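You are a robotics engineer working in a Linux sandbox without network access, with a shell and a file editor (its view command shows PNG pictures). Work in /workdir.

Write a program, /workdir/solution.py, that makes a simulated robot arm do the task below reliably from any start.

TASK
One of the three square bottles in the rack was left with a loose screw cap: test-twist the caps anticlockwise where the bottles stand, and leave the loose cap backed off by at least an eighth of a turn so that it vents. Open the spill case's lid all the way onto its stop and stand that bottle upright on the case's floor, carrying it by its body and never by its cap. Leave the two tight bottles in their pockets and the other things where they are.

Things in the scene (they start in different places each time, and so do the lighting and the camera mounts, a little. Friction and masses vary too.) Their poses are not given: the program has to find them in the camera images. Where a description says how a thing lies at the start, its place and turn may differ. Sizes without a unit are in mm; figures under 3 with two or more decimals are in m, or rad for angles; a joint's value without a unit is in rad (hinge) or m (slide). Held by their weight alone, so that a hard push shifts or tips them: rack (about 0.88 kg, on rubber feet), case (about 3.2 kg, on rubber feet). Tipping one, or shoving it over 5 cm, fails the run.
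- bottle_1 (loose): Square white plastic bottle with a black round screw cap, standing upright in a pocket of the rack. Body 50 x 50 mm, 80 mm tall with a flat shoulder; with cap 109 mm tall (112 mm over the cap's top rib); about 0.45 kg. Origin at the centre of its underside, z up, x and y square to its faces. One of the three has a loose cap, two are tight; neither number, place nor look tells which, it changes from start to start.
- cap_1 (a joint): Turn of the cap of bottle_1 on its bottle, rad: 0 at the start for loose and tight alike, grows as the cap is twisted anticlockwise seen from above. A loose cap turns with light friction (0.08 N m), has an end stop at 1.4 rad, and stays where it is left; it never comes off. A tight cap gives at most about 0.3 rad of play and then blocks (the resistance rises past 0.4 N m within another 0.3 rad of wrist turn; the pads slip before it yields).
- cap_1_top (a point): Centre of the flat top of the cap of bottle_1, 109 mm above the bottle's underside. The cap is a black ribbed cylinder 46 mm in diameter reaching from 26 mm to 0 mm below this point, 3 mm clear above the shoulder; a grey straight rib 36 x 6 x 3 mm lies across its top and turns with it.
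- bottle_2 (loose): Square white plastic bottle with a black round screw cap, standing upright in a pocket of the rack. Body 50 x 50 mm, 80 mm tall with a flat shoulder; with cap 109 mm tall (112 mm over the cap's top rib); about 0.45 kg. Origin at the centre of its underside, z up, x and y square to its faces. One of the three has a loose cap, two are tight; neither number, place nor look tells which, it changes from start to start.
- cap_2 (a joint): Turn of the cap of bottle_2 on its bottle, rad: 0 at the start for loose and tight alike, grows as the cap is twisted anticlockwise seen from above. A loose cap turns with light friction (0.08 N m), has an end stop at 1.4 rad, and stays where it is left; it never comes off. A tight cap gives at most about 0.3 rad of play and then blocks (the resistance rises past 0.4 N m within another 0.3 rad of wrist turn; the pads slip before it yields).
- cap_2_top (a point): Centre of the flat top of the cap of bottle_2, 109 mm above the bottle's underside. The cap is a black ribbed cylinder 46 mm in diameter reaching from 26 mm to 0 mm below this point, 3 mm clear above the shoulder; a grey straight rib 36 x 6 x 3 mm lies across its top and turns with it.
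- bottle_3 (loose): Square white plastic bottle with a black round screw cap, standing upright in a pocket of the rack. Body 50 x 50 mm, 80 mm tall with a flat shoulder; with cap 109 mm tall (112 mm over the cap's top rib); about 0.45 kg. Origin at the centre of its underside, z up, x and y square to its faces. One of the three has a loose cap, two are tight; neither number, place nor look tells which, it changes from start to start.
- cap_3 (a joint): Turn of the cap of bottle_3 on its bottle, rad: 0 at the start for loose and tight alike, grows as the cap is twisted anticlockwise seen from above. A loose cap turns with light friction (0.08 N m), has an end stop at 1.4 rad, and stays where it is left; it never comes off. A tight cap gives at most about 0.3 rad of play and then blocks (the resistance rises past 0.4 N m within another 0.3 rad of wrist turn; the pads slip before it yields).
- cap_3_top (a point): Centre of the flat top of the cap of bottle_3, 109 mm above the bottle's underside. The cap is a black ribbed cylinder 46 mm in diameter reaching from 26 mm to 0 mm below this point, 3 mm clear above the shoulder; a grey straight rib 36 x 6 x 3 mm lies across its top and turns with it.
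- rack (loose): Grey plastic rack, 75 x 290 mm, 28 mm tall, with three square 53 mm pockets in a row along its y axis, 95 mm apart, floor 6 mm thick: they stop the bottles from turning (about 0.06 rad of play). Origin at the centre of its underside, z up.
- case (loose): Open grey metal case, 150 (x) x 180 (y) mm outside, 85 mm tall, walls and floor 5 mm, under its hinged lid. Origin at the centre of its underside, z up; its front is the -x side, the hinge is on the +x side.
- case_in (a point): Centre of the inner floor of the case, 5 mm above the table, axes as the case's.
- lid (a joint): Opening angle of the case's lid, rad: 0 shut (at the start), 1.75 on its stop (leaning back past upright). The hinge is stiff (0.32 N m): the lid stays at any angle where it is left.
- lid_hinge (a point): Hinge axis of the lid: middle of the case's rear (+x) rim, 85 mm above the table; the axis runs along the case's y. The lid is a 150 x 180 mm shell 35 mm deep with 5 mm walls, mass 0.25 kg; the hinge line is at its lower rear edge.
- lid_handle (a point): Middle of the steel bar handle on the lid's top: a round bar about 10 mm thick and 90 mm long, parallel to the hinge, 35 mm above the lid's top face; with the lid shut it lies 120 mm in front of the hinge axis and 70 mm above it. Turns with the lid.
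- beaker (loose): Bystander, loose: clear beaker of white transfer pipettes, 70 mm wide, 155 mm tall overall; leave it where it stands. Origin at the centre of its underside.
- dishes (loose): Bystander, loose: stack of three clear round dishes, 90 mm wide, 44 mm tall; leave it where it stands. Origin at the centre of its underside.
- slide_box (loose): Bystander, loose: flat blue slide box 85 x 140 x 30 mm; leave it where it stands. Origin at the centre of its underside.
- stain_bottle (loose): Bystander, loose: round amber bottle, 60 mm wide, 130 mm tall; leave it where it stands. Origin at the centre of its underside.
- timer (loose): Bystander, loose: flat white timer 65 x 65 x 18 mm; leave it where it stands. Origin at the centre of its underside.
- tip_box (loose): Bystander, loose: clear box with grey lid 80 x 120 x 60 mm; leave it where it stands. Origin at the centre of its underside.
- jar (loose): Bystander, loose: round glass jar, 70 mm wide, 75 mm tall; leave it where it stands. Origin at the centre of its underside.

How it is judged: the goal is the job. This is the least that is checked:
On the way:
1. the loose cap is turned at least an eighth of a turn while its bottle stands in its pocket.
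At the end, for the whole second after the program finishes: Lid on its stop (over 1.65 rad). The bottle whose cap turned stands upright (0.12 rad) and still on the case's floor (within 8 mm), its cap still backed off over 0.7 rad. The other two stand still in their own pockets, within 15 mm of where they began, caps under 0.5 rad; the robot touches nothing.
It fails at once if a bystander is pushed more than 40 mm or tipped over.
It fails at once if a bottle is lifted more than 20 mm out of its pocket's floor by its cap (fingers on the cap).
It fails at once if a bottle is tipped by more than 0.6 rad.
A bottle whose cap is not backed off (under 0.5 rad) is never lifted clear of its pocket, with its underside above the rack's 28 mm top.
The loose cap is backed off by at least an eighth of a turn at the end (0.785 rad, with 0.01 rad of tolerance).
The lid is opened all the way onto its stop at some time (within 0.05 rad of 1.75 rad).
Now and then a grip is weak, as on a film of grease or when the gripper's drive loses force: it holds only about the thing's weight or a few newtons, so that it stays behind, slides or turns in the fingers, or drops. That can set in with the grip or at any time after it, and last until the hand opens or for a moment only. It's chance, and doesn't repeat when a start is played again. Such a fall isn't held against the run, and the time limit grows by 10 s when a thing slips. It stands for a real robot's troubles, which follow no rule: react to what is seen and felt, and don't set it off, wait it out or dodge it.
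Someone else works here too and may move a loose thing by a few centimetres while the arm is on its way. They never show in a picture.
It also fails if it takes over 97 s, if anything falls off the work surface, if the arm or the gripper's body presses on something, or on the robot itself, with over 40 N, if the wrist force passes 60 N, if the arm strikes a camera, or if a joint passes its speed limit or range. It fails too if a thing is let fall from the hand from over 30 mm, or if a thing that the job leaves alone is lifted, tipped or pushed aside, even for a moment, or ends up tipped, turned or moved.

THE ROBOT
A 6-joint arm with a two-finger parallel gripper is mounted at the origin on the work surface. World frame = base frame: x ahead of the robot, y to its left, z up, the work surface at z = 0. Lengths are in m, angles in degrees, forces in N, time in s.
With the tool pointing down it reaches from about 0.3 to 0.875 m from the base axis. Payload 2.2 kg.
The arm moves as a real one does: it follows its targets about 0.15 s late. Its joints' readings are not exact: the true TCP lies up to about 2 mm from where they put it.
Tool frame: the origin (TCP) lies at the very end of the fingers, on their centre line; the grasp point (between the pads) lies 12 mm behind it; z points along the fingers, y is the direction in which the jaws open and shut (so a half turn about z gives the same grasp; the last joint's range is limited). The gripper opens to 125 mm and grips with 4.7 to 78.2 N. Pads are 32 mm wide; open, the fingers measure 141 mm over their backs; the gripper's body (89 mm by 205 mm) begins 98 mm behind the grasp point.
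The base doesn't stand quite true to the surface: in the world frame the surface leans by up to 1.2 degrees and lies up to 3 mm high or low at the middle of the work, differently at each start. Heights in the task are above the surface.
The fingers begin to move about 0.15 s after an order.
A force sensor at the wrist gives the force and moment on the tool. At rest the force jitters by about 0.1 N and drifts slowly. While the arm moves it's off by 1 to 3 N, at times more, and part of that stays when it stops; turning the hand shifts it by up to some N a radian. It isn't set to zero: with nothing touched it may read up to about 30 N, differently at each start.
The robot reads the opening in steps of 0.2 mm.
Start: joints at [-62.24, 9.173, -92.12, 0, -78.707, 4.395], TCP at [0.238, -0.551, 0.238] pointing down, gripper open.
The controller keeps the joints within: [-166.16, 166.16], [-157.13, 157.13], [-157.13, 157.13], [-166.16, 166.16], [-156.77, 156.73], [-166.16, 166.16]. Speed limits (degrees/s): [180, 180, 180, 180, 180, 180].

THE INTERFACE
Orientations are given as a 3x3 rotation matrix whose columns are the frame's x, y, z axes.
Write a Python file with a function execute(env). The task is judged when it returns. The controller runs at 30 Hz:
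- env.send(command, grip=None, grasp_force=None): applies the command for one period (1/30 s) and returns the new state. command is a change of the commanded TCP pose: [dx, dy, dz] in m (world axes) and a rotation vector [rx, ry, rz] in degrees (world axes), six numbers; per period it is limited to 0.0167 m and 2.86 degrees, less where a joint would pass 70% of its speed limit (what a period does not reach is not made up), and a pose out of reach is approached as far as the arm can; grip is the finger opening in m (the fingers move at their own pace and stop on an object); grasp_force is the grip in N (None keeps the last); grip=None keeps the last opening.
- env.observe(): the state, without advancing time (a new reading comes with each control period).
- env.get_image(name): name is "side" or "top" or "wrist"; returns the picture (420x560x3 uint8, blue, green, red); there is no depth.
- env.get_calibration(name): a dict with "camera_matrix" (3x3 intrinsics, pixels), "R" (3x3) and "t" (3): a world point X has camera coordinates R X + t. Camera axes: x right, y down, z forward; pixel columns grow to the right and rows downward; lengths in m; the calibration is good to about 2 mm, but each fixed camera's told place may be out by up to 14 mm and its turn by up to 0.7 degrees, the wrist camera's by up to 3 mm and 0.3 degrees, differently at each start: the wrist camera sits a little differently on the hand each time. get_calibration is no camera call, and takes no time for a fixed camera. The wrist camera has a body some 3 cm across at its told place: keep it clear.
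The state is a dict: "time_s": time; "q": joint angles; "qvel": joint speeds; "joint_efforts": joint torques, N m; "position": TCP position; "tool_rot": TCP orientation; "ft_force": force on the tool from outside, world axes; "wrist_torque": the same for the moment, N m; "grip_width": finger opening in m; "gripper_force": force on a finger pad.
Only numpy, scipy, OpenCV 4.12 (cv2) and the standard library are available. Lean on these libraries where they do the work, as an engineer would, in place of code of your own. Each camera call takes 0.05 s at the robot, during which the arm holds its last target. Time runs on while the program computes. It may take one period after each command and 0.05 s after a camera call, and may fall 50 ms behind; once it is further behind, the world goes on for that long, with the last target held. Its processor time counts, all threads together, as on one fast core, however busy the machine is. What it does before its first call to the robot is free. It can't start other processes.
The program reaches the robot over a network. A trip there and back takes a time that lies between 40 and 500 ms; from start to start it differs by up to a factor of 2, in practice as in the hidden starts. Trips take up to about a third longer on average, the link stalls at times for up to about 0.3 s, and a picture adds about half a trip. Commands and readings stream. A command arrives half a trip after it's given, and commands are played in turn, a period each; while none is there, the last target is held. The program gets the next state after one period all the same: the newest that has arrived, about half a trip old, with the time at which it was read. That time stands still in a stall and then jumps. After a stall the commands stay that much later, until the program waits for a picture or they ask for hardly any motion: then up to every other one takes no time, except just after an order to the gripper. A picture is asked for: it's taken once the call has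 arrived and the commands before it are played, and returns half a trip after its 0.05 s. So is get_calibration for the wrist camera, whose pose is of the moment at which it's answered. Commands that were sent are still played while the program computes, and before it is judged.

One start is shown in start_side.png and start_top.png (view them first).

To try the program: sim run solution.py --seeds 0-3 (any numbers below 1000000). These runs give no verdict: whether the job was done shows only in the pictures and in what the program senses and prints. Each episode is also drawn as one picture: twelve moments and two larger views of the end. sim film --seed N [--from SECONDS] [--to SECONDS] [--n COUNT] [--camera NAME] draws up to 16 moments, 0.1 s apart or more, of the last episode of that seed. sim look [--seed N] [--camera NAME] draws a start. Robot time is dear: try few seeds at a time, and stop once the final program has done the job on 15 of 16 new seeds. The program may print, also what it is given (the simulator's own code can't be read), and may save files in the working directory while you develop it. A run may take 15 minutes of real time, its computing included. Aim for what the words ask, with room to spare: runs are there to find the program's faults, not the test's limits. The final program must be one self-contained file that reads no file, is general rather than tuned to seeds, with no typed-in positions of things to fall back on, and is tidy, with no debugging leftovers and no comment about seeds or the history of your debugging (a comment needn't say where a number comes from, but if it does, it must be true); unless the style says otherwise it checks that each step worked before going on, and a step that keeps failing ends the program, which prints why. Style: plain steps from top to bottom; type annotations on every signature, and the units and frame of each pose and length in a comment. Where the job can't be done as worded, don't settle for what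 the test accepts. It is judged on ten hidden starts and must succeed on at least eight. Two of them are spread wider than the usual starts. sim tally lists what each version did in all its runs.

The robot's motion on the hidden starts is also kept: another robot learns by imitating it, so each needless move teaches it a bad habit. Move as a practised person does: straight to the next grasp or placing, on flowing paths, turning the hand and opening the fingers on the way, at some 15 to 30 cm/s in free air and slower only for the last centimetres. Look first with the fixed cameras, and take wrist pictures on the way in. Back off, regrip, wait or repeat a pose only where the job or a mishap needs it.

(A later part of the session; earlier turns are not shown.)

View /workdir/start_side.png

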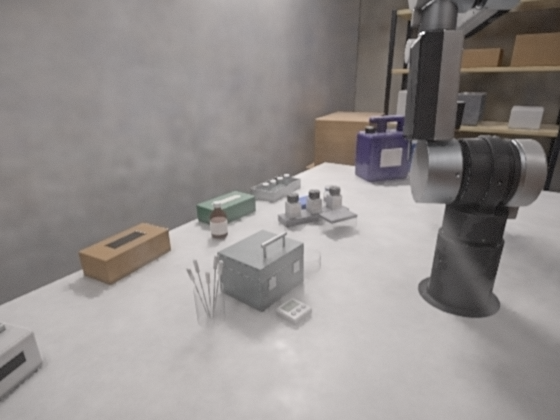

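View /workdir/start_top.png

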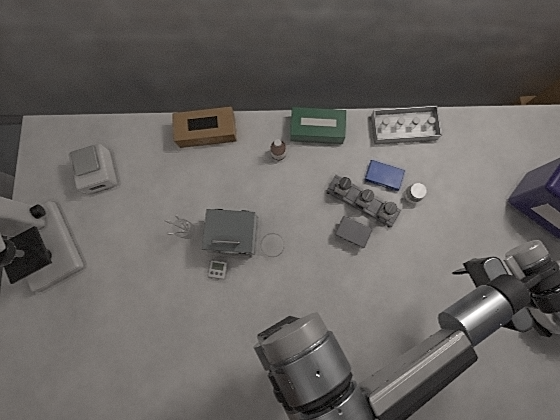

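```bash
cd /workdir; python3 - <<'E'
s=open('dev/c_task.py').read()
s=s.replace("        bottle[3] = rack[3] + wrap(rib - rack[3] - rib_turn, np.pi / 2)\n","")
s=s.replace("            bottle = pocket(rack, slot)\n","            bottle = pocket(rack, slot)\n        else:\n            bottle[3] = case[3] + wrap(rib - rib_turn - case[3], np.pi / 2)\n")
open('dev/c_task.py','w').write(s)
s=open('dev/b_arm.py').read()
s=s.replace("        in_hand = View(","        if np.linalg.norm(self.state[\"position\"] - self.hand[:3]) > 0.005:\n            self.wait(0.3)\n            self.adopt_reading()\n        in_hand = View(") if False else s
s=s.replace("TURN_RATE = 1.35","TURN_RATE = 1.25")
open('dev/b_arm.py','w').write(s)
E
bash dev/build.sh; awk 'length>100{print FILENAME": "FNR}' solution.py; cat -n solution.py | sed -n 1,420p
```

```bash
cd /workdir; cat -n solution.py | sed -n '421,$p'; python3 - <<'E'
import pickle,glob,numpy as np
for f in sorted(glob.glob('data/r_*'))[-6:]:
    S=[l[3] for l in pickle.load(open(f,'rb'))['log']];v=np.abs([s['qvel'] for s in S]);q=np.array([s['q'] for s in S])
    print(v.max(0).round(),S[v[:,5].argmax()]['time_s'],q.min(0).round(),q.max(0).round())
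E
```

```text
     1	"""Find the loose cap by feel, vent it, open the spill case and stand that bottle inside.
     2	
     3	Lengths are in m, angles in rad, forces in N, moments in N m and times in s. Points are in the
     4	world (base) frame unless a comment names another. A "pose" is [x, y, z, yaw]: the origin of a
     5	thing (the centre of its underside) or the TCP of the downward hand, and its turn about world z.
     6	"""
     7	from __future__ import annotations
     8	
     9	from typing import Any, Callable, Sequence
    10	
    11	import cv2
    12	import numpy as np
    13	from scipy.ndimage import gaussian_filter1d, map_coordinates, uniform_filter1d
    14	from scipy.optimize import least_squares
    15	from scipy.spatial.transform import Rotation
    16	
    17	Array = np.ndarray
    18	Vector = Sequence[float] | np.ndarray
    19	
    20	# Bottle and rack: m, in the bottle's frame.
    21	BOTTLE_WIDTH = 0.050
    22	CAP_RADIUS = 0.023
    23	CAP_BOTTOM = 0.083
    24	CAP_TOP = 0.109
    25	RIB_TOP = 0.112
    26	RIB_HALF_LENGTH = 0.018
    27	RIB_HALF_WIDTH = 0.003
    28	POCKET_PITCH = 0.095
    29	POCKET_FLOOR = 0.006  # m above the surface
    30	
    31	# Case: m and rad, in the case's frame.
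    32	CASE_HALF_X = 0.075
    33	CASE_HALF_Y = 0.090
    34	CASE_WALL = 0.005
    35	CASE_RIM = 0.085
    36	LID_TOP = 0.120
    37	HINGE = np.array([0.075, 0.0, 0.085])
    38	HANDLE = np.array([-0.045, 0.0, 0.155])  # with the lid shut
    39	LID_STOP = 1.75
    40	
    41	
    42	class StepFailed(Exception):
    43	    """A step did not work and cannot be put right."""
    44	
    45	
    46	# ---------------------------------------------------------------- geometry
    47	
    48	def to_world(pose: Array, points: Vector) -> Array:
    49	    """Points (m) in the frame of `pose` -> world frame."""
    50	    return Rotation.from_euler("z", pose[3]).apply(points) + pose[:3]
    51	
    52	
    53	def to_local(pose: Array, points: Vector) -> Array:
    54	    """Points (m) in the world frame -> frame of `pose`."""
    55	    return Rotation.from_euler("z", -pose[3]).apply(points - pose[:3])
    56	
    57	
    58	def offset(pose: Array, point: Vector, turn: float = 0.0) -> Array:
    59	    """World pose of `point` (m, frame of `pose`), turned on by `turn` (rad)."""
    60	    return np.append(to_world(pose, point), pose[3] + turn)
    61	
    62	
    63	def on_lid(points: Vector, angle: float) -> Array:
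    64	    """Where points of the shut lid (m, case frame) lie when it is `angle` (rad) open."""
    65	    return Rotation.from_euler("y", angle).apply(points - HINGE) + HINGE
    66	
    67	
    68	def wrap(angle: float, period: float) -> float:
    69	    """The equivalent of `angle` (rad) that is nearest to zero."""
    70	    return (angle + period / 2) % period - period / 2
    71	
    72	
    73	# ---------------------------------------------------------------- pictures
    74	
    75	class View:
    76	    """A picture and its camera: a point X (m) has the camera coordinates rot @ X + shift."""
    77	
    78	    def __init__(self, image: Array, matrix: Array, rot: Array, shift: Array,
    79	                 clear: Array | None = None) -> None:
    80	        self.image = image.astype(np.float32)
    81	        self.grey = cv2.cvtColor(self.image, cv2.COLOR_BGR2GRAY)
    82	        self.projection = np.asarray(matrix) @ np.column_stack([rot, shift])
    83	        self.eye = -np.asarray(rot).T @ shift  # m, the camera's place
    84	        self.clear = np.ones_like(self.grey) if clear is None else clear  # 0 behind the hand
    85	
    86	    def project(self, points: Array) -> Array:
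    87	        """Points (m) -> pixels (column, row)."""
    88	        rays = points @ self.projection[:, :3].T + self.projection[:, 3]
    89	        return rays[..., :2] / rays[..., 2:]
    90	
    91	
    92	def sample(layer: Array, pixels: Array, order: int = 1) -> Array:
    93	    """Values of a one-channel picture at pixels (column, row); 0 outside it."""
    94	    return map_coordinates(layer, [pixels[..., 1], pixels[..., 0]], order=order)
    95	
    96	
    97	class Plan:
    98	    """A view redrawn from straight above, true to scale on the level of `centre`."""
    99	
   100	    def __init__(self, view: View, centre: Vector, half: Vector, step: float) -> None:
   101	        # centre: m, world; half: m along world x and y; step: m per cell.
   102	        self.step = step
   103	        self.corner = np.subtract(centre[:2], half)
   104	        self.size = tuple(int(2 * h / step) + 1 for h in half)
   105	        to_pixels = view.projection @ [[step, 0, self.corner[0]], [0, step, self.corner[1]],
   106	                                       [0, 0, centre[2]], [0, 0, 1]]
   107	        flags = cv2.INTER_LINEAR | cv2.WARP_INVERSE_MAP
   108	        clear = cv2.warpPerspective(view.clear, to_pixels, self.size, flags=flags)
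   109	        colour = cv2.warpPerspective(np.log(view.image + 20), to_pixels, self.size, flags=flags,
   110	                                     borderMode=cv2.BORDER_REPLICATE)
   111	        colour = cv2.GaussianBlur(colour, (0, 0), 0.8)
   112	        colour -= np.median(colour[::4, ::4], axis=(0, 1))
   113	        grey = colour.mean(axis=2)
   114	        slope = (cv2.Sobel(grey, -1, 1, 0) + 1j * cv2.Sobel(grey, -1, 0, 1)) / 8
   115	        self.edges = clear * slope / (abs(slope) + 0.03)  # x + iy, towards the brighter side
   116	        self.lines = self.edges ** 2 / (abs(self.edges) + 1e-6)  # whichever side is brighter
   117	        brush = np.ones((2 * round(0.005 / step) + 1,) * 2, np.uint8)
   118	        ground = cv2.morphologyEx(grey, cv2.MORPH_OPEN, brush)
   119	        self.streak = clear * np.minimum(grey - ground, 0.15)  # thin and bright: rib, handle
   120	        self.dark = clear * np.clip(-ground, -0.5, 0.7)
   121	        self.tint = clear * np.ptp(colour, axis=2)
   122	
   123	    def stencil(self, reach: float, yaw: float) -> tuple[Array, Array]:
   124	        """Coordinates (m) of the cells of a square kernel, in axes turned by `yaw` (rad)."""
   125	        n = int(reach / self.step)
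   126	        rows, columns = np.mgrid[-n:n + 1, -n:n + 1]
   127	        cells = (columns + 1j * rows) * self.step * np.exp(-1j * yaw)
   128	        return cells.real, cells.imag
   129	
   130	    def best(self, scores: list[Array], yaws: Array, z: float) -> tuple[Array, float]:
   131	        """World pose at height `z` (m) of the highest score, one map per yaw, and that score."""
   132	        stack = np.array(scores)
   133	        k, row, column = np.unravel_index(stack.argmax(), stack.shape)
   134	        x, y = self.corner + self.step * np.array([column, row])
   135	        return np.array([x, y, z, yaws[k]]), float(stack.max())
   136	
   137	
   138	def match(layer: Array, kernel: Array) -> Array:
   139	    """Correlate a layer of a plan with a kernel of unit weight."""
   140	    return cv2.filter2D(layer.astype(np.float32), -1, kernel / np.abs(kernel).sum(),
   141	                        borderType=cv2.BORDER_CONSTANT)
   142	
   143	
   144	def cap_scores(plan: Plan) -> Array:
   145	    """How much each cell looks like the middle of a cap: a dark disc with a bright rib."""
   146	    u, v = plan.stencil(1.5 * CAP_RADIUS, 0.0)
   147	    radius = np.hypot(u, v)
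   148	    ring = np.exp(-((radius - CAP_RADIUS) / plan.step) ** 2)
   149	    outline = match(plan.edges.real, ring * u) + match(plan.edges.imag, ring * v)
   150	    disc = match(plan.dark - plan.tint, 1.0 * (radius < CAP_RADIUS))
   151	    rib = match(plan.streak, 1.0 * (radius < 0.007))
   152	    return 0.7 * outline + 0.25 * disc + 3.0 * rib
   153	
   154	
   155	def rack_scores(plan: Plan, caps: Array, yaws: Array, all_in_view: bool) -> list[Array]:
   156	    """From scores for single caps, those for the middle one of three in a row, per yaw (rad)."""
   157	    scores = []
   158	    for yaw in yaws:
   159	        dx, dy = np.array([-np.sin(yaw), np.cos(yaw)]) * POCKET_PITCH / plan.step
   160	        row = np.array([cv2.warpAffine(caps, np.array([[1, 0, k * dx], [0, 1, k * dy]]), plan.size)
   161	                        for k in (-1, 0, 1)])
   162	        mean = row.mean(axis=0)
   163	        scores.append((row.min(axis=0) + mean) / 2 if all_in_view else mean)
   164	    return scores
   165	
   166	
   167	def rib_scores(plan: Plan, yaws: Array) -> list[Array]:
   168	    """How much each cell looks like a bright rib in a circle, per direction (rad) of the rib.
   169	
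   170	    From close by this finds a cap even where glare makes it as bright as what surrounds it.
   171	    """
   172	    u, v = plan.stencil(1.2 * CAP_RADIUS, 0.0)
   173	    ring = np.exp(-((np.hypot(u, v) - CAP_RADIUS) / 0.0015) ** 2)
   174	    circle = match(plan.lines.real, ring * (u * u - v * v)) + match(plan.lines.imag, ring * u * v)
   175	    scores = []
   176	    for yaw in yaws:
   177	        u, v = plan.stencil(CAP_RADIUS, yaw)
   178	        du, dv = abs(u) - RIB_HALF_LENGTH, abs(v) - RIB_HALF_WIDTH
   179	        edges = plan.edges * np.exp(-1j * yaw)
   180	        flanks = match(edges.imag, -np.sign(v) * np.exp(-(dv / plan.step) ** 2) * (du < 0))
   181	        ends = match(edges.real, -np.sign(u) * np.exp(-(du / plan.step) ** 2) * (dv < 0))
   182	        scores.append(flanks + 0.5 * ends + 0.5 * circle)
   183	    return scores
   184	
   185	
   186	def case_scores(plan: Plan, yaws: Array) -> list[Array]:
   187	    """How much each cell looks like the middle of the shut lid, per yaw (rad).
   188	
   189	    The lid is a grey rectangle, plain at the rear and with the handle towards the front.
   190	    """
   191	    plain = np.minimum(plan.dark, 0.2) - 0.7 * abs(plan.edges) - np.maximum(plan.tint - 0.2, 0)
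   192	    scores = []
   193	    for yaw in yaws:
   194	        u, v = plan.stencil(0.125, yaw)
   195	        du, dv = abs(u) - CASE_HALF_X, abs(v) - CASE_HALF_Y
   196	        handle = np.exp(-((u - HANDLE[0] - 0.004) / 0.008) ** 2) * (abs(v) < 0.045)
   197	        outline = (np.exp(-(du / plan.step) ** 2) * (dv < 0) + 200 * plan.step * handle
   198	                   - np.exp(-(dv / plan.step) ** 2) * (du < 0))
   199	        rear = 1.0 * ((u > -0.005) & (du < -0.012) & (dv < -0.012))
   200	        scores.append(match((plan.lines * np.exp(-2j * yaw)).real, outline) + match(plain, rear))
   201	    return scores
   202	
   203	
   204	# An outline is an array of rows [point, next point, sign]: short pieces of edge (m) that run
   205	# anticlockwise round a face as the camera sees it. The sign is +1 where the face is darker than
   206	# what surrounds it, -1 where it is brighter and 0 where it may be either.
   207	
   208	def polyline(corners: Sequence[Vector] | Array, sign: float, spacing: float) -> Array:
   209	    """Outline through `corners` (m), in pieces of about `spacing` (m)."""
   210	    pieces = []
   211	    for start, end in zip(corners[:-1], corners[1:]):
   212	        count = max(1, round(np.linalg.norm(np.subtract(end, start)) / spacing))
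   213	        points = np.linspace(start, end, count + 1)
   214	        pieces.append(np.column_stack([points[:-1], points[1:], np.full(count, sign)]))
   215	    return np.vstack(pieces)
   216	
   217	
   218	def rectangle(half_x: float, half_y: float, z: float) -> Array:
   219	    """Corners (m) of a level rectangle, anticlockwise from above, the first one repeated."""
   220	    return np.array([[i * half_x, j * half_y, z]
   221	                     for i, j in ((1, 1), (-1, 1), (-1, -1), (1, -1), (1, 1))])
   222	
   223	
   224	def fit_outline(view: View, outline: Array, guess: Array, slack: Vector,
   225	                reaches: Sequence[int]) -> tuple[Array, float]:
   226	    """Pose at which an outline (m, own frame) lies on the picture's edges, and the share that does.
   227	
   228	    `slack` (m, m, m, rad) is how unsure the guess is; each round searches `reach` pixels across.
   229	    """
   230	    middles, sign = (outline[:, :3] + outline[:, 3:6]) / 2, outline[:, 6:]
   231	    pose, share = guess, 0.0
   232	    for reach in reaches:
   233	        pixels = view.project(to_world(pose, middles))
   234	        along = view.project(to_world(pose, outline[:, 3:6])) - pixels
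   235	        outward = along[:, ::-1] * [-1, 1] / np.linalg.norm(along, axis=1, keepdims=True)
   236	        steps = np.arange(-reach - 2, reach + 2.1, 0.25)
   237	        probes = pixels[:, None] + steps[:, None] * outward[:, None]
   238	        slope = 4 * gaussian_filter1d(sample(view.grey, probes), 3, order=1, mode="nearest")
   239	        strength = np.where(sign == 0, abs(slope), sign * slope)
   240	        strength *= np.exp(-0.5 * (steps / reach) ** 2)
   241	        visible = sample(view.clear, probes).min(axis=1) > 0.5
   242	        used = visible & (strength.max(axis=1) > 1.5)
   243	        if used.sum() < 10:
   244	            return guess, 0.0
   245	        found = pixels + steps[strength.argmax(axis=1), None] * outward
   246	
   247	        def gaps(trial: Array) -> Array:
   248	            return ((view.project(to_world(trial, middles)) - found) * outward).sum(axis=1)[used]
   249	
   250	        def misfit(trial: Array) -> Array:
   251	            softened = reach / 4 * np.arctan(gaps(trial) / (reach / 4))  # stray edges count little
   252	            return np.append(softened, (trial - guess) / slack)
   253	
   254	        pose = least_squares(misfit, pose, x_scale=slack, max_nfev=15).x
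   255	        share = float((abs(gaps(pose)) < 1.5).sum() / visible.sum())
   256	    return pose, share
   257	
   258	
   259	def edge_support(view: View, outlines: Array) -> Array:
   260	    """How well each of a stack of outlines (m, world) lies on the picture's edges, 0 to 1."""
   261	    smooth = cv2.GaussianBlur(view.grey, (0, 0), 1.5)
   262	    slope = (cv2.Sobel(smooth, -1, 1, 0) + 1j * cv2.Sobel(smooth, -1, 0, 1)) / 8
   263	    slope *= view.clear / (abs(slope) + 3.0)
   264	    pixels = view.project(outlines[..., :3])
   265	    along = (view.project(outlines[..., 3:6]) - pixels) @ [1, 1j]
   266	    across = (sample(slope, pixels, order=0) * np.conj(along) / abs(along)).imag
   267	    sign = outlines[..., 6]
   268	    return np.where(sign == 0, abs(across), sign * across).mean(axis=-1)
   269	
   270	
   271	def placed(outline: Array, pose: Array) -> Array:
   272	    """An outline (m) in the frame of `pose` -> world frame."""
   273	    return np.hstack([to_world(pose, outline[:, :3]), to_world(pose, outline[:, 3:6]),
   274	                      outline[:, 6:]])
   275	
   276	
   277	def shifted(outline: Array, shifts: Array) -> Array:
   278	    """A stack of copies of an outline, one for each shift (m)."""
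   279	    return outline + np.hstack([shifts, shifts, 0 * shifts[:, :1]])[:, None]
   280	
   281	
   282	def fingertip_outline(width: float) -> Array:
   283	    """Outline (m, tool frame) of the pads, `width` (m) apart, as the wrist camera sees them."""
   284	    y = width / 2
   285	    chains = np.array([[[-0.0155, y, -0.045], [-0.0155, y, -0.006]],
   286	                       [[-0.014, y, -0.003], [0.014, y, -0.003]],
   287	                       [[0.0155, y + 0.003, -0.003], [0.0155, y + 0.007, -0.003]]])
   288	    mirrored = chains[:, ::-1] * [1, -1, 1]
   289	    return np.vstack([polyline(chain[::-1], 1, 0.002) for chain in (*chains, *mirrored)])
   290	
   291	
   292	def cap_outline(view: View, bottle: Array, rib: float) -> Array:
   293	    """Outline (m, bottle frame) of a cap whose rib has the world direction `rib` (rad)."""
   294	    angles = np.linspace(0, 2 * np.pi, 49)
   295	    circle = CAP_RADIUS * np.column_stack([np.cos(angles), np.sin(angles), 0 * angles])
   296	    rim = polyline(circle, 0, 1.0)
   297	    faces_camera = rim[:, :2] @ to_local(bottle, view.eye)[:2] > CAP_RADIUS ** 2
   298	    rim[:, 2] = rim[:, 5] = np.where(faces_camera, CAP_BOTTOM, CAP_TOP)
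   299	    bar = to_world(np.array([0, 0, 0, rib - bottle[3]]),
   300	                   rectangle(RIB_HALF_LENGTH, RIB_HALF_WIDTH, RIB_TOP))
   301	    return np.vstack([rim, polyline(bar, -1, 0.0015)])
   302	
   303	
   304	def rib_direction(view: View, bottle: Array) -> float:
   305	    """World direction (rad, modulo a half turn) of the bright rib on a bottle's cap."""
   306	    yaws = np.radians(np.arange(0, 180, 1.5))
   307	    along, across = np.meshgrid(np.linspace(-0.016, 0.016, 17), [-0.007, -0.002, 0, 0.002, 0.007])
   308	    spots = (along + 1j * across) * np.exp(1j * yaws)[:, None, None]
   309	    points = bottle[:3] + np.stack([spots.real, spots.imag, np.full(spots.shape, RIB_TOP)], -1)
   310	    contrast = sample(view.grey, view.project(points)).mean(axis=2) @ [-1.5, 1, 1, 1, -1.5]
   311	    return float(yaws[gaussian_filter1d(contrast, 2, mode="wrap").argmax()])
   312	
   313	
   314	def survey(view: View) -> tuple[Array, Array]:
   315	    """Rough world poses of the middle bottle and of the shut case, from the top camera."""
   316	    middle, half = (0.55, 0.0), (0.35, 0.70)  # m, world: all that the arm reaches ahead of it
   317	    plan = Plan(view, (*middle, LID_TOP), half, 0.004)
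   318	    yaws = np.radians(np.arange(-90, 90, 3))
   319	    caps = cv2.GaussianBlur(cap_scores(plan), (0, 0), 0.75)
   320	    rack, rack_score = plan.best(rack_scores(plan, caps, yaws, True), yaws, POCKET_FLOOR)
   321	    yaws = np.radians(np.arange(-48, 49, 4))
   322	    case, case_score = plan.best(case_scores(plan, yaws), yaws, 0.0)
   323	    if min(rack_score, case_score) < 0.2:
   324	        raise StepFailed("the top camera does not show both the bottles and the case")
   325	    return rack, case
   326	
   327	
   328	def locate_bottle(view: View, guess: Array, reach: float, height_slack: float = 0.0001,
   329	                  others: Sequence[Array] = ()) -> tuple[Array, float] | None:
   330	    """World pose of the upright bottle within `reach` (m) of a guess, and its rib's direction.
   331	
   332	    The yaw stays as guessed; `height_slack` (m) is how unsure the height is. Bottles at the
   333	    world poses `others` are passed over.
   334	    """
   335	    border = 30  # cells, room for a whole cap
   336	    plan = Plan(view, to_world(guess, (0, 0, CAP_TOP)), [reach + border * 0.001] * 2, 0.001)
   337	    allowed = np.zeros(plan.size[::-1])
   338	    allowed[border:-border, border:-border] = 1
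   339	    for other in others:
   340	        cv2.circle(allowed, ((other[:2] - plan.corner) / plan.step).astype(int), border, 0, -1)
   341	    yaws = np.radians(np.arange(0, 180, 6))
   342	    cap, score = plan.best([allowed * score for score in rib_scores(plan, yaws)], yaws, guess[2])
   343	    cap, share = fit_outline(view, cap_outline(view, cap, cap[3]), cap,
   344	                             (0.005, 0.005, height_slack, 0.1), (5, 3, 2))
   345	    return (np.append(cap[:3], guess[3]), float(cap[3])) if score + share > 1.65 else None
   346	
   347	
   348	def locate_rack(view: View, guess: Array) -> Array | None:
   349	    """World pose of the middle bottle's pocket, with the rack's yaw, from a wrist picture."""
   350	    plan = Plan(view, to_world(guess, (0, 0, CAP_TOP)), (0.17, 0.19), 0.0015)
   351	    ribs = np.max(rib_scores(plan, guess[3] + np.radians(np.arange(0, 180, 10))), axis=0)
   352	    caps = cv2.GaussianBlur(cv2.dilate(ribs ** 2, np.ones((3, 3))), (0, 0), 1.0)
   353	    yaws = guess[3] + np.radians(np.arange(-24, 25, 1.5))
   354	    rack, score = plan.best(rack_scores(plan, caps, yaws, False), yaws, guess[2])
   355	    for reaches in ((8,), (5,), (3, 2)):
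   356	        outlines = []
   357	        for y in (-POCKET_PITCH, 0.0, POCKET_PITCH):
   358	            bottle = offset(rack, (0, y, 0))
   359	            outline = cap_outline(view, bottle, rib_direction(view, bottle))
   360	            outlines.append(outline + [0, y, 0, 0, y, 0, 0])
   361	        rack, share = fit_outline(view, np.vstack(outlines), rack, (0.01, 0.01, 0.01, 0.1), reaches)
   362	    return rack if share > 0.62 else None
   363	
   364	
   365	def locate_shut_case(view: View, guess: Array) -> Array | None:
   366	    """World pose of the shut case, from a wrist picture."""
   367	    plan = Plan(view, to_world(guess, (0, 0, LID_TOP)), (0.18, 0.18), 0.002)
   368	    yaws = guess[3] + np.radians(np.arange(-20, 21, 2))
   369	    case, score = plan.best(case_scores(plan, yaws), yaws, guess[2])
   370	    outline = polyline(rectangle(CASE_HALF_X, CASE_HALF_Y, LID_TOP), 0, 0.004)
   371	    case, share = fit_outline(view, outline, case, (0.01, 0.01, 0.01, 0.1), (8, 4, 2))
   372	    return case if share > 0.6 else None
   373	
   374	
   375	def locate_open_case(view: View, guess: Array) -> Array | None:
   376	    """World pose of the open case, by its rim and the lid's, from a wrist picture."""
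   377	    rim = rectangle(CASE_HALF_X, CASE_HALF_Y, CASE_RIM)
   378	    lid = on_lid(rim, LID_STOP)
   379	    outline = np.vstack([polyline([lid[1], *rim[:4], lid[2]], 0, 0.005),
   380	                         polyline(rim[3:], 0, 0.015)])
   381	    steps = np.arange(-0.056, 0.057, 0.004)
   382	    shifts = np.array([[x, y, 0] for x in steps for y in steps])
   383	    turned = [guess + [0, 0, 0, turn] for turn in np.radians(np.arange(-12, 13, 3))]
   384	    scores = edge_support(view, np.array([shifted(placed(outline[::3], pose), shifts)
   385	                                          for pose in turned]))
   386	    starts = [turned[k] + [*shifts[scores[k].argmax()], 0]
   387	              for k in np.argsort(-scores.max(axis=1))[:2]]
   388	    case, share = max((fit_outline(view, outline, start, (0.01, 0.01, 0.0001, 0.1), (8, 3))
   389	                       for start in (guess, *starts)), key=lambda fit: fit[1])
   390	    return case if share > 0.55 else None
   391	
   392	
   393	def lid_angle(view: View, case: Array, felt: float) -> float:
   394	    """How far (rad) the lid of the case at a world pose stands open, by its handle and front.
   395	
   396	    `felt` (rad) is where the hand last had it.
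   397	    """
   398	    front = np.minimum(rectangle(CASE_HALF_X, CASE_HALF_Y, LID_TOP)[:4], (-0.03, np.inf, np.inf))
   399	    angles = np.clip(felt + np.arange(-0.15, 0.4, 0.01), 0, LID_STOP)
   400	    outlines = []
   401	    for angle in angles:
   402	        bar = on_lid(HANDLE, angle)
   403	        flank = np.cross(to_local(case, view.eye) - bar, [0, 1, 0])
   404	        flank *= 0.0055 / np.linalg.norm(flank)
   405	        chains = [polyline(bar + side + [[0, -0.045, 0], [0, 0.045, 0]], 0, 0.002)
   406	                  for side in (flank, -flank)]
   407	        chains.append(polyline(on_lid(front, angle), 0, 0.004))
   408	        outlines.append(placed(np.vstack(chains), case))
   409	    support = edge_support(view, np.array(outlines))
   410	    return float(angles[support.argmax()])
   411	
   412	
   413	def sag(view: View, bottle: Array, rib: float) -> float:
   414	    """How far (m) a held bottle has slid down from a world pose; `rib` as in cap_outline."""
   415	    outline = cap_outline(view, bottle, rib)
   416	    along_pads = (view.eye - bottle[:3]) * [1, 1, 0]
   417	    along_pads /= np.linalg.norm(along_pads)
   418	    shifts = np.array([x * along_pads - [0, 0, drop] for x in np.arange(-0.008, 0.0081, 0.001)
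   419	                       for drop in np.arange(-0.004, 0.042, 0.002)])
   420	    shift = shifts[edge_support(view, shifted(placed(outline, bottle), shifts)).argmax()]
```

```text
   421	    seen, _ = fit_outline(view, outline, bottle + [*shift, 0], (0.003, 0.003, 0.005, 0.1),
   422	                          (8, 4, 2))
   423	    return max(0.0, float(bottle[2] - seen[2]))
   424	
   425	
   426	# ---------------------------------------------------------------- the arm
   427	
   428	# A hand pose is a pose with a fifth number, the lean (rad): the hand tips about the jaws' axis,
   429	# its top away from the camera's side. At yaw 0 the camera is ahead and the jaws lie along y.
   430	# A leg of a path is (hand pose, speed in m/s).
   431	Leg = tuple[Array, float]
   432	
   433	PERIOD = 1 / 30
   434	FAST = 0.28  # m/s, in free air
   435	BRISK = 0.18  # m/s, up from and down to things
   436	NEAR = 0.12  # m/s, close to things
   437	TURN_RATE = 1.25  # rad/s
   438	BUMP = 9.0  # N, more than the force sensor errs while the arm moves
   439	
   440	
   441	def hand_at(pose: Array, point: Vector, turn: float = 0.0, lean: float = 0.0) -> Array:
   442	    """Hand pose with the TCP at `point` (m, frame of `pose`), turned and leaning (rad)."""
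   443	    return np.append(offset(pose, point, turn), lean)
   444	
   445	
   446	def attitude(hand: Array) -> Rotation:
   447	    """World orientation of the tool frame at a hand pose."""
   448	    return Rotation.from_euler("ZYX", [hand[3], -hand[4], np.pi])
   449	
   450	
   451	class Arm:
   452	    """Smooth paths, the gripper and the wrist camera."""
   453	
   454	    def __init__(self, env: Any) -> None:
   455	        self.env = env
   456	        image = env.get_image("wrist")
   457	        told = env.get_calibration("wrist")
   458	        self.state = env.observe()
   459	        self.grip_force = 0.0  # N, with which the fingers last closed
   460	        self.free_force = self.force  # N, world axes: the reading just before they did
   461	        self.adopt_reading()
   462	        # The fingers in the picture correct the told mount (tool frame -> camera, m).
   463	        self.matrix = np.asarray(told["camera_matrix"])
   464	        rot = told["R"] @ self.state["tool_rot"]
   465	        shift = told["R"] @ self.state["position"] + told["t"]
   466	        error, share = fit_outline(View(image, self.matrix, rot, shift),
   467	                                   fingertip_outline(self.width), np.zeros(4),
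   468	                                   (0.003, 0.003, 0.003, 0.005), (12, 5, 2))
   469	        if share < 0.8:
   470	            error = np.zeros(4)
   471	        self.mount_rot = rot @ Rotation.from_euler("z", error[3]).as_matrix()
   472	        self.mount_shift = shift + rot @ error[:3]
   473	
   474	    @property
   475	    def width(self) -> float:
   476	        """Finger opening, m."""
   477	        return float(self.state["grip_width"])
   478	
   479	    @property
   480	    def force(self) -> Array:
   481	        """Force on the tool: N, world axes, with the sensor's unknown offset."""
   482	        return np.asarray(self.state["ft_force"])
   483	
   484	    def adopt_reading(self) -> None:
   485	        """Take the measured pose of the resting hand as the commanded one."""
   486	        self.turn = Rotation.from_matrix(self.state["tool_rot"])
   487	        yaw, pitch, _ = self.turn.as_euler("ZYX")
   488	        self.hand = np.append(self.state["position"], [yaw, -pitch])
   489	
   490	    def step(self, hand: Array, grip: float | None = None, force: float | None = None) -> None:
   491	        """Command a hand pose for one period, and perhaps an opening (m) and a grip (N)."""
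   492	        turn = attitude(hand)
   493	        change = np.append(hand[:3] - self.hand[:3],
   494	                           (turn * self.turn.inv()).as_rotvec(degrees=True))
   495	        self.state = self.env.send(change, grip=grip, grasp_force=force)
   496	        self.hand, self.turn = hand, turn
   497	
   498	    def move(self, legs: Sequence[Leg], grip: float | None = None, grip_leg: int = 0,
   499	             turn_rate: float = TURN_RATE, until: Callable[[], bool] | None = None) -> bool:
   500	        """Flow along the legs with rounded corners. True if `until` stopped the hand.
   501	
   502	        The fingers go to the opening `grip` (m) as the leg with the index `grip_leg` begins.
   503	        """
   504	        hands, times = [self.hand], [0.0]
   505	        for hand, speed in legs:
   506	            change = hand - hands[-1]
   507	            times.append(times[-1] + max(np.linalg.norm(change[:3]) / speed,
   508	                                         np.linalg.norm(change[3:]) / turn_rate, 1e-3))
   509	            hands.append(hand)
   510	        clock = np.arange(-4 * PERIOD, times[-1] + 6 * PERIOD, PERIOD)
   511	        path = np.column_stack([np.interp(clock, times, axis) for axis in np.transpose(hands)])
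   512	        path = np.pad(path, ((5, 5), (0, 0)), mode="edge")
   513	        path = uniform_filter1d(uniform_filter1d(path, 7, axis=0), 5, axis=0)[5:-5]
   514	        grip_at = np.searchsorted(clock, times[grip_leg]) if grip_leg else 0
   515	        for index, hand in enumerate(path):
   516	            self.step(hand, grip if index == grip_at else None)
   517	            if until is not None and until():
   518	                return True
   519	        return False
   520	
   521	    def wait(self, seconds: float, until: Callable[[], bool] | None = None) -> bool:
   522	        """Hold still for at most `seconds`. True if `until` ended the wait."""
   523	        for _ in range(round(seconds / PERIOD)):
   524	            self.step(self.hand)
   525	            if until is not None and until():
   526	                return True
   527	        return False
   528	
   529	    def arrived(self) -> bool:
   530	        """Whether the readings have caught up with the commanded position."""
   531	        return bool(np.linalg.norm(self.state["position"] - self.hand[:3]) < 0.0012)
   532	
   533	    def close(self, width: float, force: float) -> None:
   534	        """Close towards `width` (m) with `force` (N), and wait until the fingers stand still."""
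   535	        widths = [self.width] * 3  # m
   536	
   537	        def still() -> bool:
   538	            widths.append(self.width)
   539	            met = self.state["gripper_force"] > 0.5 or self.width < width + 0.0005
   540	            return met and widths[-3] - self.width < 0.0003
   541	
   542	        self.step(self.hand, width, force)
   543	        self.wait(0.15)
   544	        self.grip_force, self.free_force = force, self.force
   545	        self.wait(1.5, still)
   546	
   547	    def holds(self, least: float, most: float) -> bool:
   548	        """Whether the pads press firmly on a thing between `least` and `most` (m) wide."""
   549	        return least < self.width < most and self.state["gripper_force"] > self.grip_force / 2
   550	
   551	    def open(self, width: float) -> None:
   552	        """Open to `width` (m), and wait until the pads have let go."""
   553	        halfway = min((self.width + width) / 2, width - 0.001)
   554	        self.step(self.hand, width)
   555	        if not self.wait(2.5, lambda: self.width > halfway):
   556	            raise StepFailed("the fingers do not open")
   557	
   558	    def look(self) -> View:
   559	        """A wrist picture from the resting hand, in the world frame."""
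   560	        self.wait(0.35, self.arrived)
   561	        image = self.env.get_image("wrist")
   562	        self.state = self.env.observe()
   563	        in_hand = View(image, self.matrix, self.mount_rot, self.mount_shift)
   564	        clear = in_hand.clear
   565	        clear[338:] = 0  # the gripper's body fills these rows
   566	        finger = np.array([[x, self.width / 2 + y, z] for x in (-0.017, 0.018)
   567	                           for y in (-0.001, 0.010) for z in (0.001, -0.110)])  # m, tool frame
   568	        for side in (finger, finger * [1, -1, 1]):
   569	            cv2.fillConvexPoly(clear, cv2.convexHull(in_hand.project(side).astype(np.int32)), 0)
   570	        rot = self.mount_rot @ self.state["tool_rot"].T
   571	        return View(image, self.matrix, rot, self.mount_shift - rot @ self.state["position"], clear)
   572	
   573	    def raised(self, z: float) -> Array:
   574	        """The present hand pose, lifted to the world height `z` (m) if it is lower."""
   575	        return np.maximum(self.hand, [-np.inf, -np.inf, z, -np.inf, -np.inf])
   576	
   577	    def ease_off(self, rise: float = 0.0) -> None:
   578	        """On meeting something, take the target back to the hand, or to `rise` (m) above it."""
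   579	        start, end = self.hand, np.append(self.state["position"] + [0, 0, rise], self.hand[3:])
   580	        for hand in np.linspace(start, end, int(np.linalg.norm(end - start) / 0.008) + 2)[1:]:
   581	            self.step(hand)
   582	
   583	    def reach_down(self, legs: Sequence[Leg], grip: float | None = None) -> bool:
   584	        """Lower the fingers round a thing, opening to `grip` (m). False if they bump into it."""
   585	        free = self.force[2]
   586	        bumped = self.move(legs, grip, until=lambda: self.force[2] - free > BUMP)
   587	        if bumped:
   588	            self.ease_off(0.015)
   589	        return not bumped
   590	
   591	
   592	# ---------------------------------------------------------------- step 1: the caps
   593	
   594	TRIES = 4
   595	SLOTS = (-1, 0, 1)  # the pockets along the rack's y, from the robot's right
   596	HOVER = CAP_TOP + 0.028  # m, TCP over a bottle's underside while it passes or looks
   597	JAWS_WIDE = 0.072  # m, opening round a cap or a bottle
   598	TIGHT_RISE = 0.24  # N m within TIGHT_SPAN: steeper than a loose cap's friction and sensor drift
   599	TIGHT_SPAN = 0.2  # rad
   600	VENT_TURN = 1.2  # rad, aimed at: short of the loose cap's end stop
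   601	VENT_LEAST = 1.0  # rad, to be seen: an eighth of a turn, the pocket's play and a margin
   602	
   603	
   604	def pocket(rack: Array, slot: int) -> Array:
   605	    """World pose of a bottle in pocket -1, 0 or 1 along the rack's y."""
   606	    return offset(rack, (0, slot * POCKET_PITCH, 0))
   607	
   608	
   609	def sight_rack(arm: Arm, view: View, guess: Array) -> tuple[Array, View]:
   610	    """World pose of the rack, and the picture it is in: from higher up if `view` won't do."""
   611	    rack = locate_rack(view, guess)
   612	    if rack is None:
   613	        print("The rack is not in view: looking from higher up.")
   614	        overview = hand_at(guess, (-0.02, 0, 0.26))
   615	        arm.move([(arm.raised(overview[2]), FAST), (overview, FAST)])
   616	        view = arm.look()
   617	        rack = locate_rack(view, guess)
   618	    if rack is None:
   619	        raise StepFailed("the wrist camera does not find the rack")
   620	    return rack, view
   621	
   622	
   623	def sight_bottle(arm: Arm, view: View, rack: Array, slot: int) -> tuple[Array, Array, float]:
   624	    """World poses of the rack and of the bottle in a pocket, and its rib's direction (rad)."""
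   625	    for look_again in (False, True):
   626	        if look_again:
   627	            print("The bottle is not where it was: finding the rack again.")
   628	            rack, view = sight_rack(arm, view, rack)
   629	        found = locate_bottle(view, pocket(rack, slot), 0.035)
   630	        if found is not None and np.linalg.norm(found[0] - pocket(rack, slot)) < 0.007:
   631	            return rack, *found
   632	    raise StepFailed("the wrist camera does not find the bottle in its pocket")
   633	
   634	
   635	def grip_cap(arm: Arm, bottle: Array, force: float) -> bool:
   636	    """Take hold of the cap of the bottle at a world pose with `force` (N). True if it is held."""
   637	    if not arm.reach_down([(hand_at(bottle, (0, 0, CAP_TOP + 0.022)), BRISK),
   638	                           (hand_at(bottle, (0, 0, CAP_TOP - 0.019)), NEAR)]):
   639	        return False
   640	    arm.close(0.036, force)
   641	    return arm.holds(2 * CAP_RADIUS - 0.003, 2 * CAP_RADIUS + 0.003)
   642	
   643	
   644	def twist_blocks(arm: Arm, angle: float) -> bool:
   645	    """Twist the held cap anticlockwise by `angle` (rad). True if it blocks on the way."""
   646	    readings: list[tuple[float, float]] = []  # the last joint (rad), moment about world z (N m)
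   647	
   648	    def blocked() -> bool:
   649	        joint, moment = np.radians(arm.state["q"][5]), arm.state["wrist_torque"][2]
   650	        readings.append((joint, moment))
   651	        return max(m for q, m in readings if abs(q - joint) < TIGHT_SPAN) - moment > TIGHT_RISE
   652	
   653	    return arm.move([(arm.hand + [0, 0, 0, angle, 0], NEAR)], turn_rate=0.85, until=blocked)
   654	
   655	
   656	def cap_turn(before: float, after: float) -> float:
   657	    """Anticlockwise turn (rad) between two directions of a rib, which repeats every half turn."""
   658	    return wrap(after - before - VENT_TURN / 2, np.pi) + VENT_TURN / 2
   659	
   660	
   661	def try_cap(arm: Arm, rack: Array, slot: int, view: View | None) -> tuple[Array, float | None]:
   662	    """Twist a cap until it blocks or is seen backed off; `view` is a fresh picture, if any.
   663	
   664	    Returns the rack's world pose and, for a loose cap, its rib's turn (rad) from the rack's x.
   665	    """
   666	    rib_at_first = None  # rad, from the rack's x
   667	    for attempt in range(TRIES):
   668	        if view is None or attempt > 0:
   669	            over = hand_at(pocket(rack, slot), (0, 0, HOVER))
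   670	            arm.move([(arm.raised(over[2]), BRISK), (over, FAST)])
   671	            view = arm.look()
   672	        rack, bottle, rib = sight_bottle(arm, view, rack, slot)
   673	        if rib_at_first is None:
   674	            rib_at_first = rib - rack[3]
   675	        turned = cap_turn(rib_at_first, rib - rack[3])
   676	        if turned < VENT_LEAST:
   677	            # A light grip lets the pads slip on a tight cap before the rack would turn.
   678	            held = grip_cap(arm, bottle, 12.0 + 2.0 * attempt)
   679	            blocked = held and twist_blocks(arm, VENT_TURN - turned)
   680	            arm.open(JAWS_WIDE)
   681	            blocked_early = blocked and turned + arm.hand[3] - bottle[3] < 0.8
   682	            found = None if blocked_early or not held else locate_bottle(arm.look(), bottle, 0.008)
   683	            if found is not None:
   684	                turned = cap_turn(rib_at_first, found[1] - rack[3])
   685	            if blocked_early or (blocked and found is not None and turned < 0.5):
   686	                print(f"Cap {slot + 2} from the right is tight.")
   687	                return rack, None
   688	        if turned >= VENT_LEAST:
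   689	            print(f"Cap {slot + 2} from the right is loose: backed off by {turned:.2f} rad.")
   690	            return rack, rib_at_first + turned
   691	        print("The grip on the cap did not hold: taking it again.")
< truncated lines 272-287 >
..., slot, rib_turn
   708	    raise StepFailed("all three caps are tight")
   709	
   710	
   711	# ---------------------------------------------------------------- step 2: the lid
   712	
   713	OVER_LID = 0.265  # m, case frame: a TCP height that clears the lid at any angle
   714	JAWS_NARROW = 0.028  # m, opening round the handle that fits beside the raised lid
   715	HANDLE_SLOPE = np.arctan2(0.070, 0.120)  # rad, from the hinge up to the shut lid's handle
   716	BAR_DEPTH = 0.015  # m, fingertips below the held bar
   717	BAR_WIDTHS = (0.007, 0.014)  # m, least and greatest opening with the handle held
   718	
   719	
   720	def at_handle(case: Array, angle: float, rise: float = 0.0) -> Array:
   721	    """Hand pose that holds the handle of the lid at `angle` (rad), or is `rise` (m) over that.
   722	
   723	    The hand stays upright and the bar turns between the pads. Until the bar passes over the
   724	    hinge the hand gains a little on it, so that it rolls on the pad that pushes it.
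   725	    """
   726	    depth = np.interp(angle, (0.0, 1.0), (BAR_DEPTH + 0.005, BAR_DEPTH))
   727	    return hand_at(case, on_lid(HANDLE, angle) + [0, 0, rise - depth], np.pi / 2)
   728	
   729	
   730	def felt_angle(arm: Arm, case: Array) -> float:
   731	    """The lid's angle (rad) at which its handle would be between the pads."""
   732	    x, _, z = to_local(case, arm.state["position"]) + [0, 0, BAR_DEPTH] - HINGE
   733	    return float(np.arctan2(z, -x) - HANDLE_SLOPE)
   734	
   735	
   736	def swing_lid(arm: Arm, case: Array, start: float) -> bool:
   737	    """Swing the held handle back from `start` (rad) until the stop is felt. False if it is lost."""
   738	    drags: list[float] = []  # N, against the swing
   739	    hinge_drags: list[float] = []  # N, the same while short of the stop
   740	
   741	    def held() -> bool:
   742	        return BAR_WIDTHS[0] < arm.width < BAR_WIDTHS[1]
   743	
   744	    def lost_or_on_stop() -> bool:
   745	        angle = felt_angle(arm, case)
   746	        slope = angle + HANDLE_SLOPE
   747	        onward = to_world(case, (np.sin(slope), 0, np.cos(slope))) - case[:3]
   748	        drags.append((arm.free_force - arm.force) @ onward)
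   749	        near_stop = angle > LID_STOP - 0.06
   750	        if angle > 1.2 and not near_stop:
   751	            hinge_drags.append(drags[-1])
   752	        hinge_drag = np.median(hinge_drags) if len(hinge_drags) > 10 else 2.5
   753	        return not held() or (near_stop and min(drags[-3:]) > hinge_drag + 3.5)
   754	
   755	    legs = [(at_handle(case, angle), np.interp(angle, (1.5, LID_STOP), (0.14, 0.02)))
   756	            for angle in np.linspace(start, max(start, LID_STOP - 0.01), 40)[1:]]
   757	    stopped = arm.move([*legs, (at_handle(case, LID_STOP + 0.06), 0.005)], until=lost_or_on_stop)
   758	    if stopped and held():
   759	        arm.ease_off()
   760	    return held()
   761	
   762	
   763	def open_lid(arm: Arm, case: Array) -> Array:
   764	    """Open the lid onto its stop, from a rough world pose of the case. Returns the exact pose."""
   765	    over = hand_at(case, HANDLE + [0, -0.012, 0.065], np.pi / 2)
   766	    arm.move([(arm.raised(case[2] + HANDLE[2] + 0.025), BRISK), (over, FAST)])
   767	    felt = None  # rad, where the hand lost the lid
   768	    for _ in range(TRIES):
   769	        view = arm.look()
   770	        angle = 0.0 if felt is None else lid_angle(view, case, felt)
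   771	        found = locate_shut_case(view, case) if felt is None else case
   772	        if found is not None:
   773	            case = found
   774	            legs = [(at_handle(case, angle, 0.045 if angle < 0.5 else 0.07), BRISK),
   775	                    (at_handle(case, angle), NEAR)]
   776	            if arm.reach_down(legs, grip=0.040 if angle < 0.1 else JAWS_NARROW):
   777	                arm.close(0.0, 9.0)
   778	                gripped = arm.holds(*BAR_WIDTHS)
   779	                on_stop = gripped and swing_lid(arm, case, angle)
   780	                felt = felt_angle(arm, case) if gripped else felt
   781	                arm.open(JAWS_NARROW)
   782	                if on_stop:
   783	                    print("The lid is on its stop.")
   784	                    return case
   785	        print("The handle was missed or lost: looking again.")
   786	        overview = hand_at(case, (on_lid(HANDLE, felt or 0.0)[0], -0.02, OVER_LID), np.pi / 2)
   787	        arm.move([(arm.raised(overview[2]), BRISK), (overview, FAST)], grip=JAWS_WIDE, grip_leg=1)
   788	    raise StepFailed("the lid does not open onto its stop")
   789	
   790	
   791	# ---------------------------------------------------------------- step 3: the bottle
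   792	
   793	BODY_GRASP = 0.042  # m, TCP over the underside of the carried bottle
   794	BODY_WIDTHS = (0.0487, 0.055)  # m, least and greatest opening with the body held
   795	CARRY = 0.145  # m, by which it is lifted: over the other bottles and the case's wall
   796	SPOT = np.array([-0.015, -0.015, CASE_WALL])  # m, case frame: the hand stays clear of the lid
   797	BESIDE_LID = 0.16  # m, case frame: a |y| at which fingers and bottle pass the open lid
   798	
   799	
   800	def body_grasp(bottle: Array, case: Array) -> tuple[float, float]:
   801	    """Turn and lean (rad) of the plainest grasp of the body that keeps the hand off the lid."""
   802	    lid = [[x, y, z] for x in np.linspace(-CASE_HALF_X, CASE_HALF_X, 16)
   803	           for y in np.linspace(-CASE_HALF_Y, CASE_HALF_Y, 19) for z in (CASE_RIM, LID_TOP)]
   804	    lid += [HANDLE + [0, y, 0] for y in (-0.05, 0, 0.05)]
   805	    lid = to_world(case, on_lid(np.array(lid), LID_STOP))
   806	    # The gripper's body and the camera, as boxes: centres and half sizes, m, tool frame.
   807	    centres = np.array([[0, 0, -0.21], [0.07, 0, -0.206]])
   808	    halves = np.array([[0.045, 0.103, 0.10], [0.02, 0.02, 0.02]])
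   809	
   810	    def clearance(grasp: tuple[float, float]) -> float:
   811	        hand = hand_at(bottle, (0, 0, BODY_GRASP), *grasp)
   812	        points = attitude(hand).inv().apply(lid - hand[:3])[:, None]
   813	        gap = np.linalg.norm(np.maximum(abs(points - centres) - halves, 0), axis=2).min()
   814	        return min(gap, 0.015)
   815	
   816	    return max([(0.0, 0.0), (np.pi / 2, 0.0), (0.0, 0.3), (np.pi / 2, 0.3)], key=clearance)
   817	
   818	
   819	def round_the_lid(case: Array, start: Array, end: Array) -> list[Array]:
   820	    """Hand poses from `start`, beside the case, to `end`, over it, that pass the open lid."""
   821	    here, there = to_local(case, start[:3]), to_local(case, end[:3])
   822	    hands = []
   823	    for x in (0.15, 0.02):  # m, case frame: just behind the lid and just before it
   824	        if here[0] > x:
   825	            share = (here[0] - x) / (here[0] - there[0])
   826	            _, y, z = here + share * (there - here)
   827	            if abs(y) < BESIDE_LID:
   828	                place = to_world(case, (x, np.copysign(BESIDE_LID, here[1]), z))
   829	                hands.append(np.append(place, (start + share * (end - start))[3:]))
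   830	    return [*hands, end]
   831	
   832	
   833	def leave_handle(arm: Arm, case: Array, over: Array) -> None:
   834	    """Go up from the handle and across the lid to the hand pose `over`."""
   835	    up = arm.raised(case[2] + OVER_LID)
   836	    share = min(1.0, BESIDE_LID / abs(to_local(case, over[:3])[1]))
   837	    past = up + share * (over - up) * [1, 1, 0, 1, 1]
   838	    arm.move([(up, BRISK), (past, FAST), (over + [0, 0, 0.015, 0, 0], FAST), (over, BRISK)],
   839	             grip=JAWS_WIDE, grip_leg=2)
   840	
   841	
   842	def dropped(arm: Arm) -> bool:
   843	    """Whether the bottle's body has left the closed fingers."""
   844	    return arm.width < BODY_WIDTHS[0]
   845	
   846	
   847	def lower_onto(arm: Arm, floor: Array, unsure: float) -> bool:
   848	    """Lower the held bottle until something takes its weight. True if that is the floor.
   849	
   850	    The bottle should land with the hand at the pose `floor`, or up to `unsure` (m) above it.
   851	    """
   852	    hanging = arm.force[2]  # N
   853	
   854	    def height() -> float:
   855	        return arm.state["position"][2] - floor[2] - unsure
   856	
   857	    def landed() -> bool:
   858	        return dropped(arm) or arm.force[2] - hanging > (3.2 if height() < 0.006 else BUMP)
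   859	
   860	    stages = [(min(CASE_RIM + 0.025 + unsure, CARRY), BRISK), (unsure + 0.025, BRISK),
   861	              (unsure + 0.005, 0.07), (0.004, 0.025), (-0.012, 0.012)]  # m above `floor`, m/s
   862	    touched = arm.move([(floor + [0, 0, above, 0, 0], speed) for above, speed in stages],
   863	                       until=landed)
   864	    if touched:
   865	        arm.ease_off()
   866	    return height() < 0.04
   867	
   868	
   869	def carry(arm: Arm, bottle: Array, grasp: tuple[float, float], case: Array) -> bool:
   870	    """Grip the bottle at a world pose by its body. True once it hangs over the case."""
   871	    gripping = hand_at(bottle, (0, 0, BODY_GRASP), *grasp)
   872	    if not arm.reach_down([(hand_at(bottle, (0, 0, HOVER - 0.005), *grasp), BRISK),
   873	                           (gripping, NEAR)]):
   874	        return False
   875	    arm.close(BOTTLE_WIDTH - 0.002, 20.0)  # wider than the cap, so the pads can never hold that
   876	    if not arm.holds(*BODY_WIDTHS):
   877	        return False
   878	    firm = [True]
   879	
   880	    def failing() -> bool:
   881	        """A grip that fades while the bottle still rises is given up; later the case is nearer."""
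   882	        firm.append(arm.holds(*BODY_WIDTHS))
   883	        rising = np.linalg.norm(arm.hand[:2] - gripping[:2]) < 0.001
   884	        return dropped(arm) or (rising and not any(firm[-3:]))
   885	
   886	    up = gripping + [0, 0, CARRY, 0, 0]
   887	    over = hand_at(case, SPOT + [0, 0, BODY_GRASP + CARRY], 0.0, grasp[1])
   888	    legs = [(gripping + [0, 0, 0.025, 0, 0], 0.08), (up, BRISK),
   889	            *((hand, FAST) for hand in round_the_lid(case, up, over))]
   890	    if not arm.move(legs, until=failing):
   891	        return True
   892	    if not dropped(arm):
   893	        arm.reach_down([(gripping, 0.08)])
   894	    return False
   895	
   896	
   897	def set_down(arm: Arm, case: Array, rib: float) -> Array:
   898	    """Lower the hanging bottle onto the case's floor. Returns the case's world pose.
   899	
   900	    `rib` is the direction (rad) of the cap's rib from the hand's yaw.
   901	    """
   902	    z = arm.hand[2]  # m, world
   903	    for _ in range(TRIES):
   904	        view = arm.look()
   905	        case = locate_open_case(view, case)
   906	        if case is None:
   907	            raise StepFailed("the wrist camera does not find the open case")
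   908	        slid = sag(view, arm.hand[:4] - [0, 0, BODY_GRASP, 0], arm.hand[3] + rib)
   909	        floor = hand_at(case, SPOT + [0, 0, BODY_GRASP], 0.0, arm.hand[4])
   910	        if dropped(arm) or lower_onto(arm, floor, slid) or dropped(arm):
   911	            return case
   912	        print("The bottle met something above the case's floor: looking again.")
   913	        arm.move([(arm.raised(z), BRISK)])
   914	    raise StepFailed("the bottle does not reach the case's floor")
   915	
   916	
   917	def let_go(arm: Arm, level: float, others: Sequence[Array]) -> tuple[Array, float]:
   918	    """Open, rise and see where the bottle stands: its world pose and its rib's direction (rad).
   919	
   920	    It is looked for under the hand, near the world height `level` (m), and not at `others`.
   921	    """
   922	    arm.open(JAWS_WIDE)
   923	    for height, reach in ((HOVER, 0.06), (OVER_LID, 0.13)):
   924	        arm.move([(arm.raised(level + height), BRISK)])
   925	        below = np.array([*arm.hand[:2], level, arm.hand[3]])
   926	        found = locate_bottle(arm.look(), below, reach, 0.01, others)
   927	        if found is not None:
   928	            return found
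   929	    raise StepFailed("the bottle does not stand upright under the hand")
   930	
   931	
   932	def bottle_into_case(arm: Arm, rack: Array, slot: int, rib_turn: float, case: Array) -> None:
   933	    """Stand the vented bottle in the open case; its rib is turned `rib_turn` (rad) from its x."""
   934	    grasp = body_grasp(pocket(rack, slot), case)
   935	    leave_handle(arm, case, hand_at(pocket(rack, slot), (0, 0, HOVER), *grasp))
   936	    rack, bottle, rib = sight_bottle(arm, arm.look(), rack, slot)
   937	    if abs(wrap(rib - rack[3] - rib_turn, np.pi)) > 0.35:
   938	        raise StepFailed("the bottle in the pocket does not show the vented cap")
   939	    others = [pocket(rack, other) for other in SLOTS if other != slot]
   940	    for _ in range(TRIES):
   941	        grasp = body_grasp(bottle, case)
   942	        if carry(arm, bottle, grasp, case):
   943	            case = set_down(arm, case, rib - bottle[3] - grasp[0])
   944	        bottle, rib = let_go(arm, case[2] + CASE_WALL, others)
   945	        if np.all(abs(to_local(case, bottle[:3])) < (CASE_HALF_X, CASE_HALF_Y, 0.03)):
   946	            print("The bottle stands in the case.")
   947	            return
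   948	        print("The bottle did not come along: taking it again.")
   949	        if np.linalg.norm((bottle - pocket(rack, slot))[:2]) < 0.008 and bottle[2] < rack[2] + 0.01:
   950	            bottle = pocket(rack, slot)
   951	        else:
   952	            bottle[3] = case[3] + wrap(rib - rib_turn - case[3], np.pi / 2)
   953	    raise StepFailed("the bottle does not stay in the fingers")
   954	
   955	
   956	# ---------------------------------------------------------------- the job
   957	
   958	def execute(env: Any) -> None:
   959	    """Do the job, or print why it cannot be finished."""
   960	    try:
   961	        told = env.get_calibration("top")
   962	        rack, case = survey(View(env.get_image("top"), told["camera_matrix"], told["R"], told["t"]))
   963	        arm = Arm(env)
   964	        rack, slot, rib_turn = vent_loose_cap(arm, rack)
   965	        case = open_lid(arm, case)
   966	        bottle_into_case(arm, rack, slot, rib_turn, case)
   967	    except StepFailed as reason:
   968	        print(f"Stopped: {reason}.")
[32. 32. 41.  5. 20. 94.] 6.25 [ -62.   -5. -119.   -0.  -87.  -73.] [ 21.  34. -62.   0. -57.   7.]
[31. 34. 46.  6. 20. 94.] 10.625 [ -62.   -3. -117.   -0.  -89.  -75.] [ 31.  41. -52.   0. -57.   7.]
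[33. 23. 27.  5. 20. 49.] 6.1417 [ -62.   -6. -112.   -0.  -84.  -87.] [ 21.  27. -72.   0. -57.  19.]
[ 30.  27.  32.   5.  27. 106.] 35.025 [ -62.   -3. -113.   -0.  -84.  -91.] [ 20.  26. -74.   0. -57.  28.]
[30. 33. 32. 11. 21. 77.] 9.1167 [ -62.  -12. -120.   -0.  -81.  -75.] [ 26.  20. -91.   1. -65.   4.]
[ 55.  45.  47.  33.  27. 117.] 33.175 [ -62.  -26. -138.  -15.  -82. -108.] [ 30.  25. -83.  19. -39.  44.]
```

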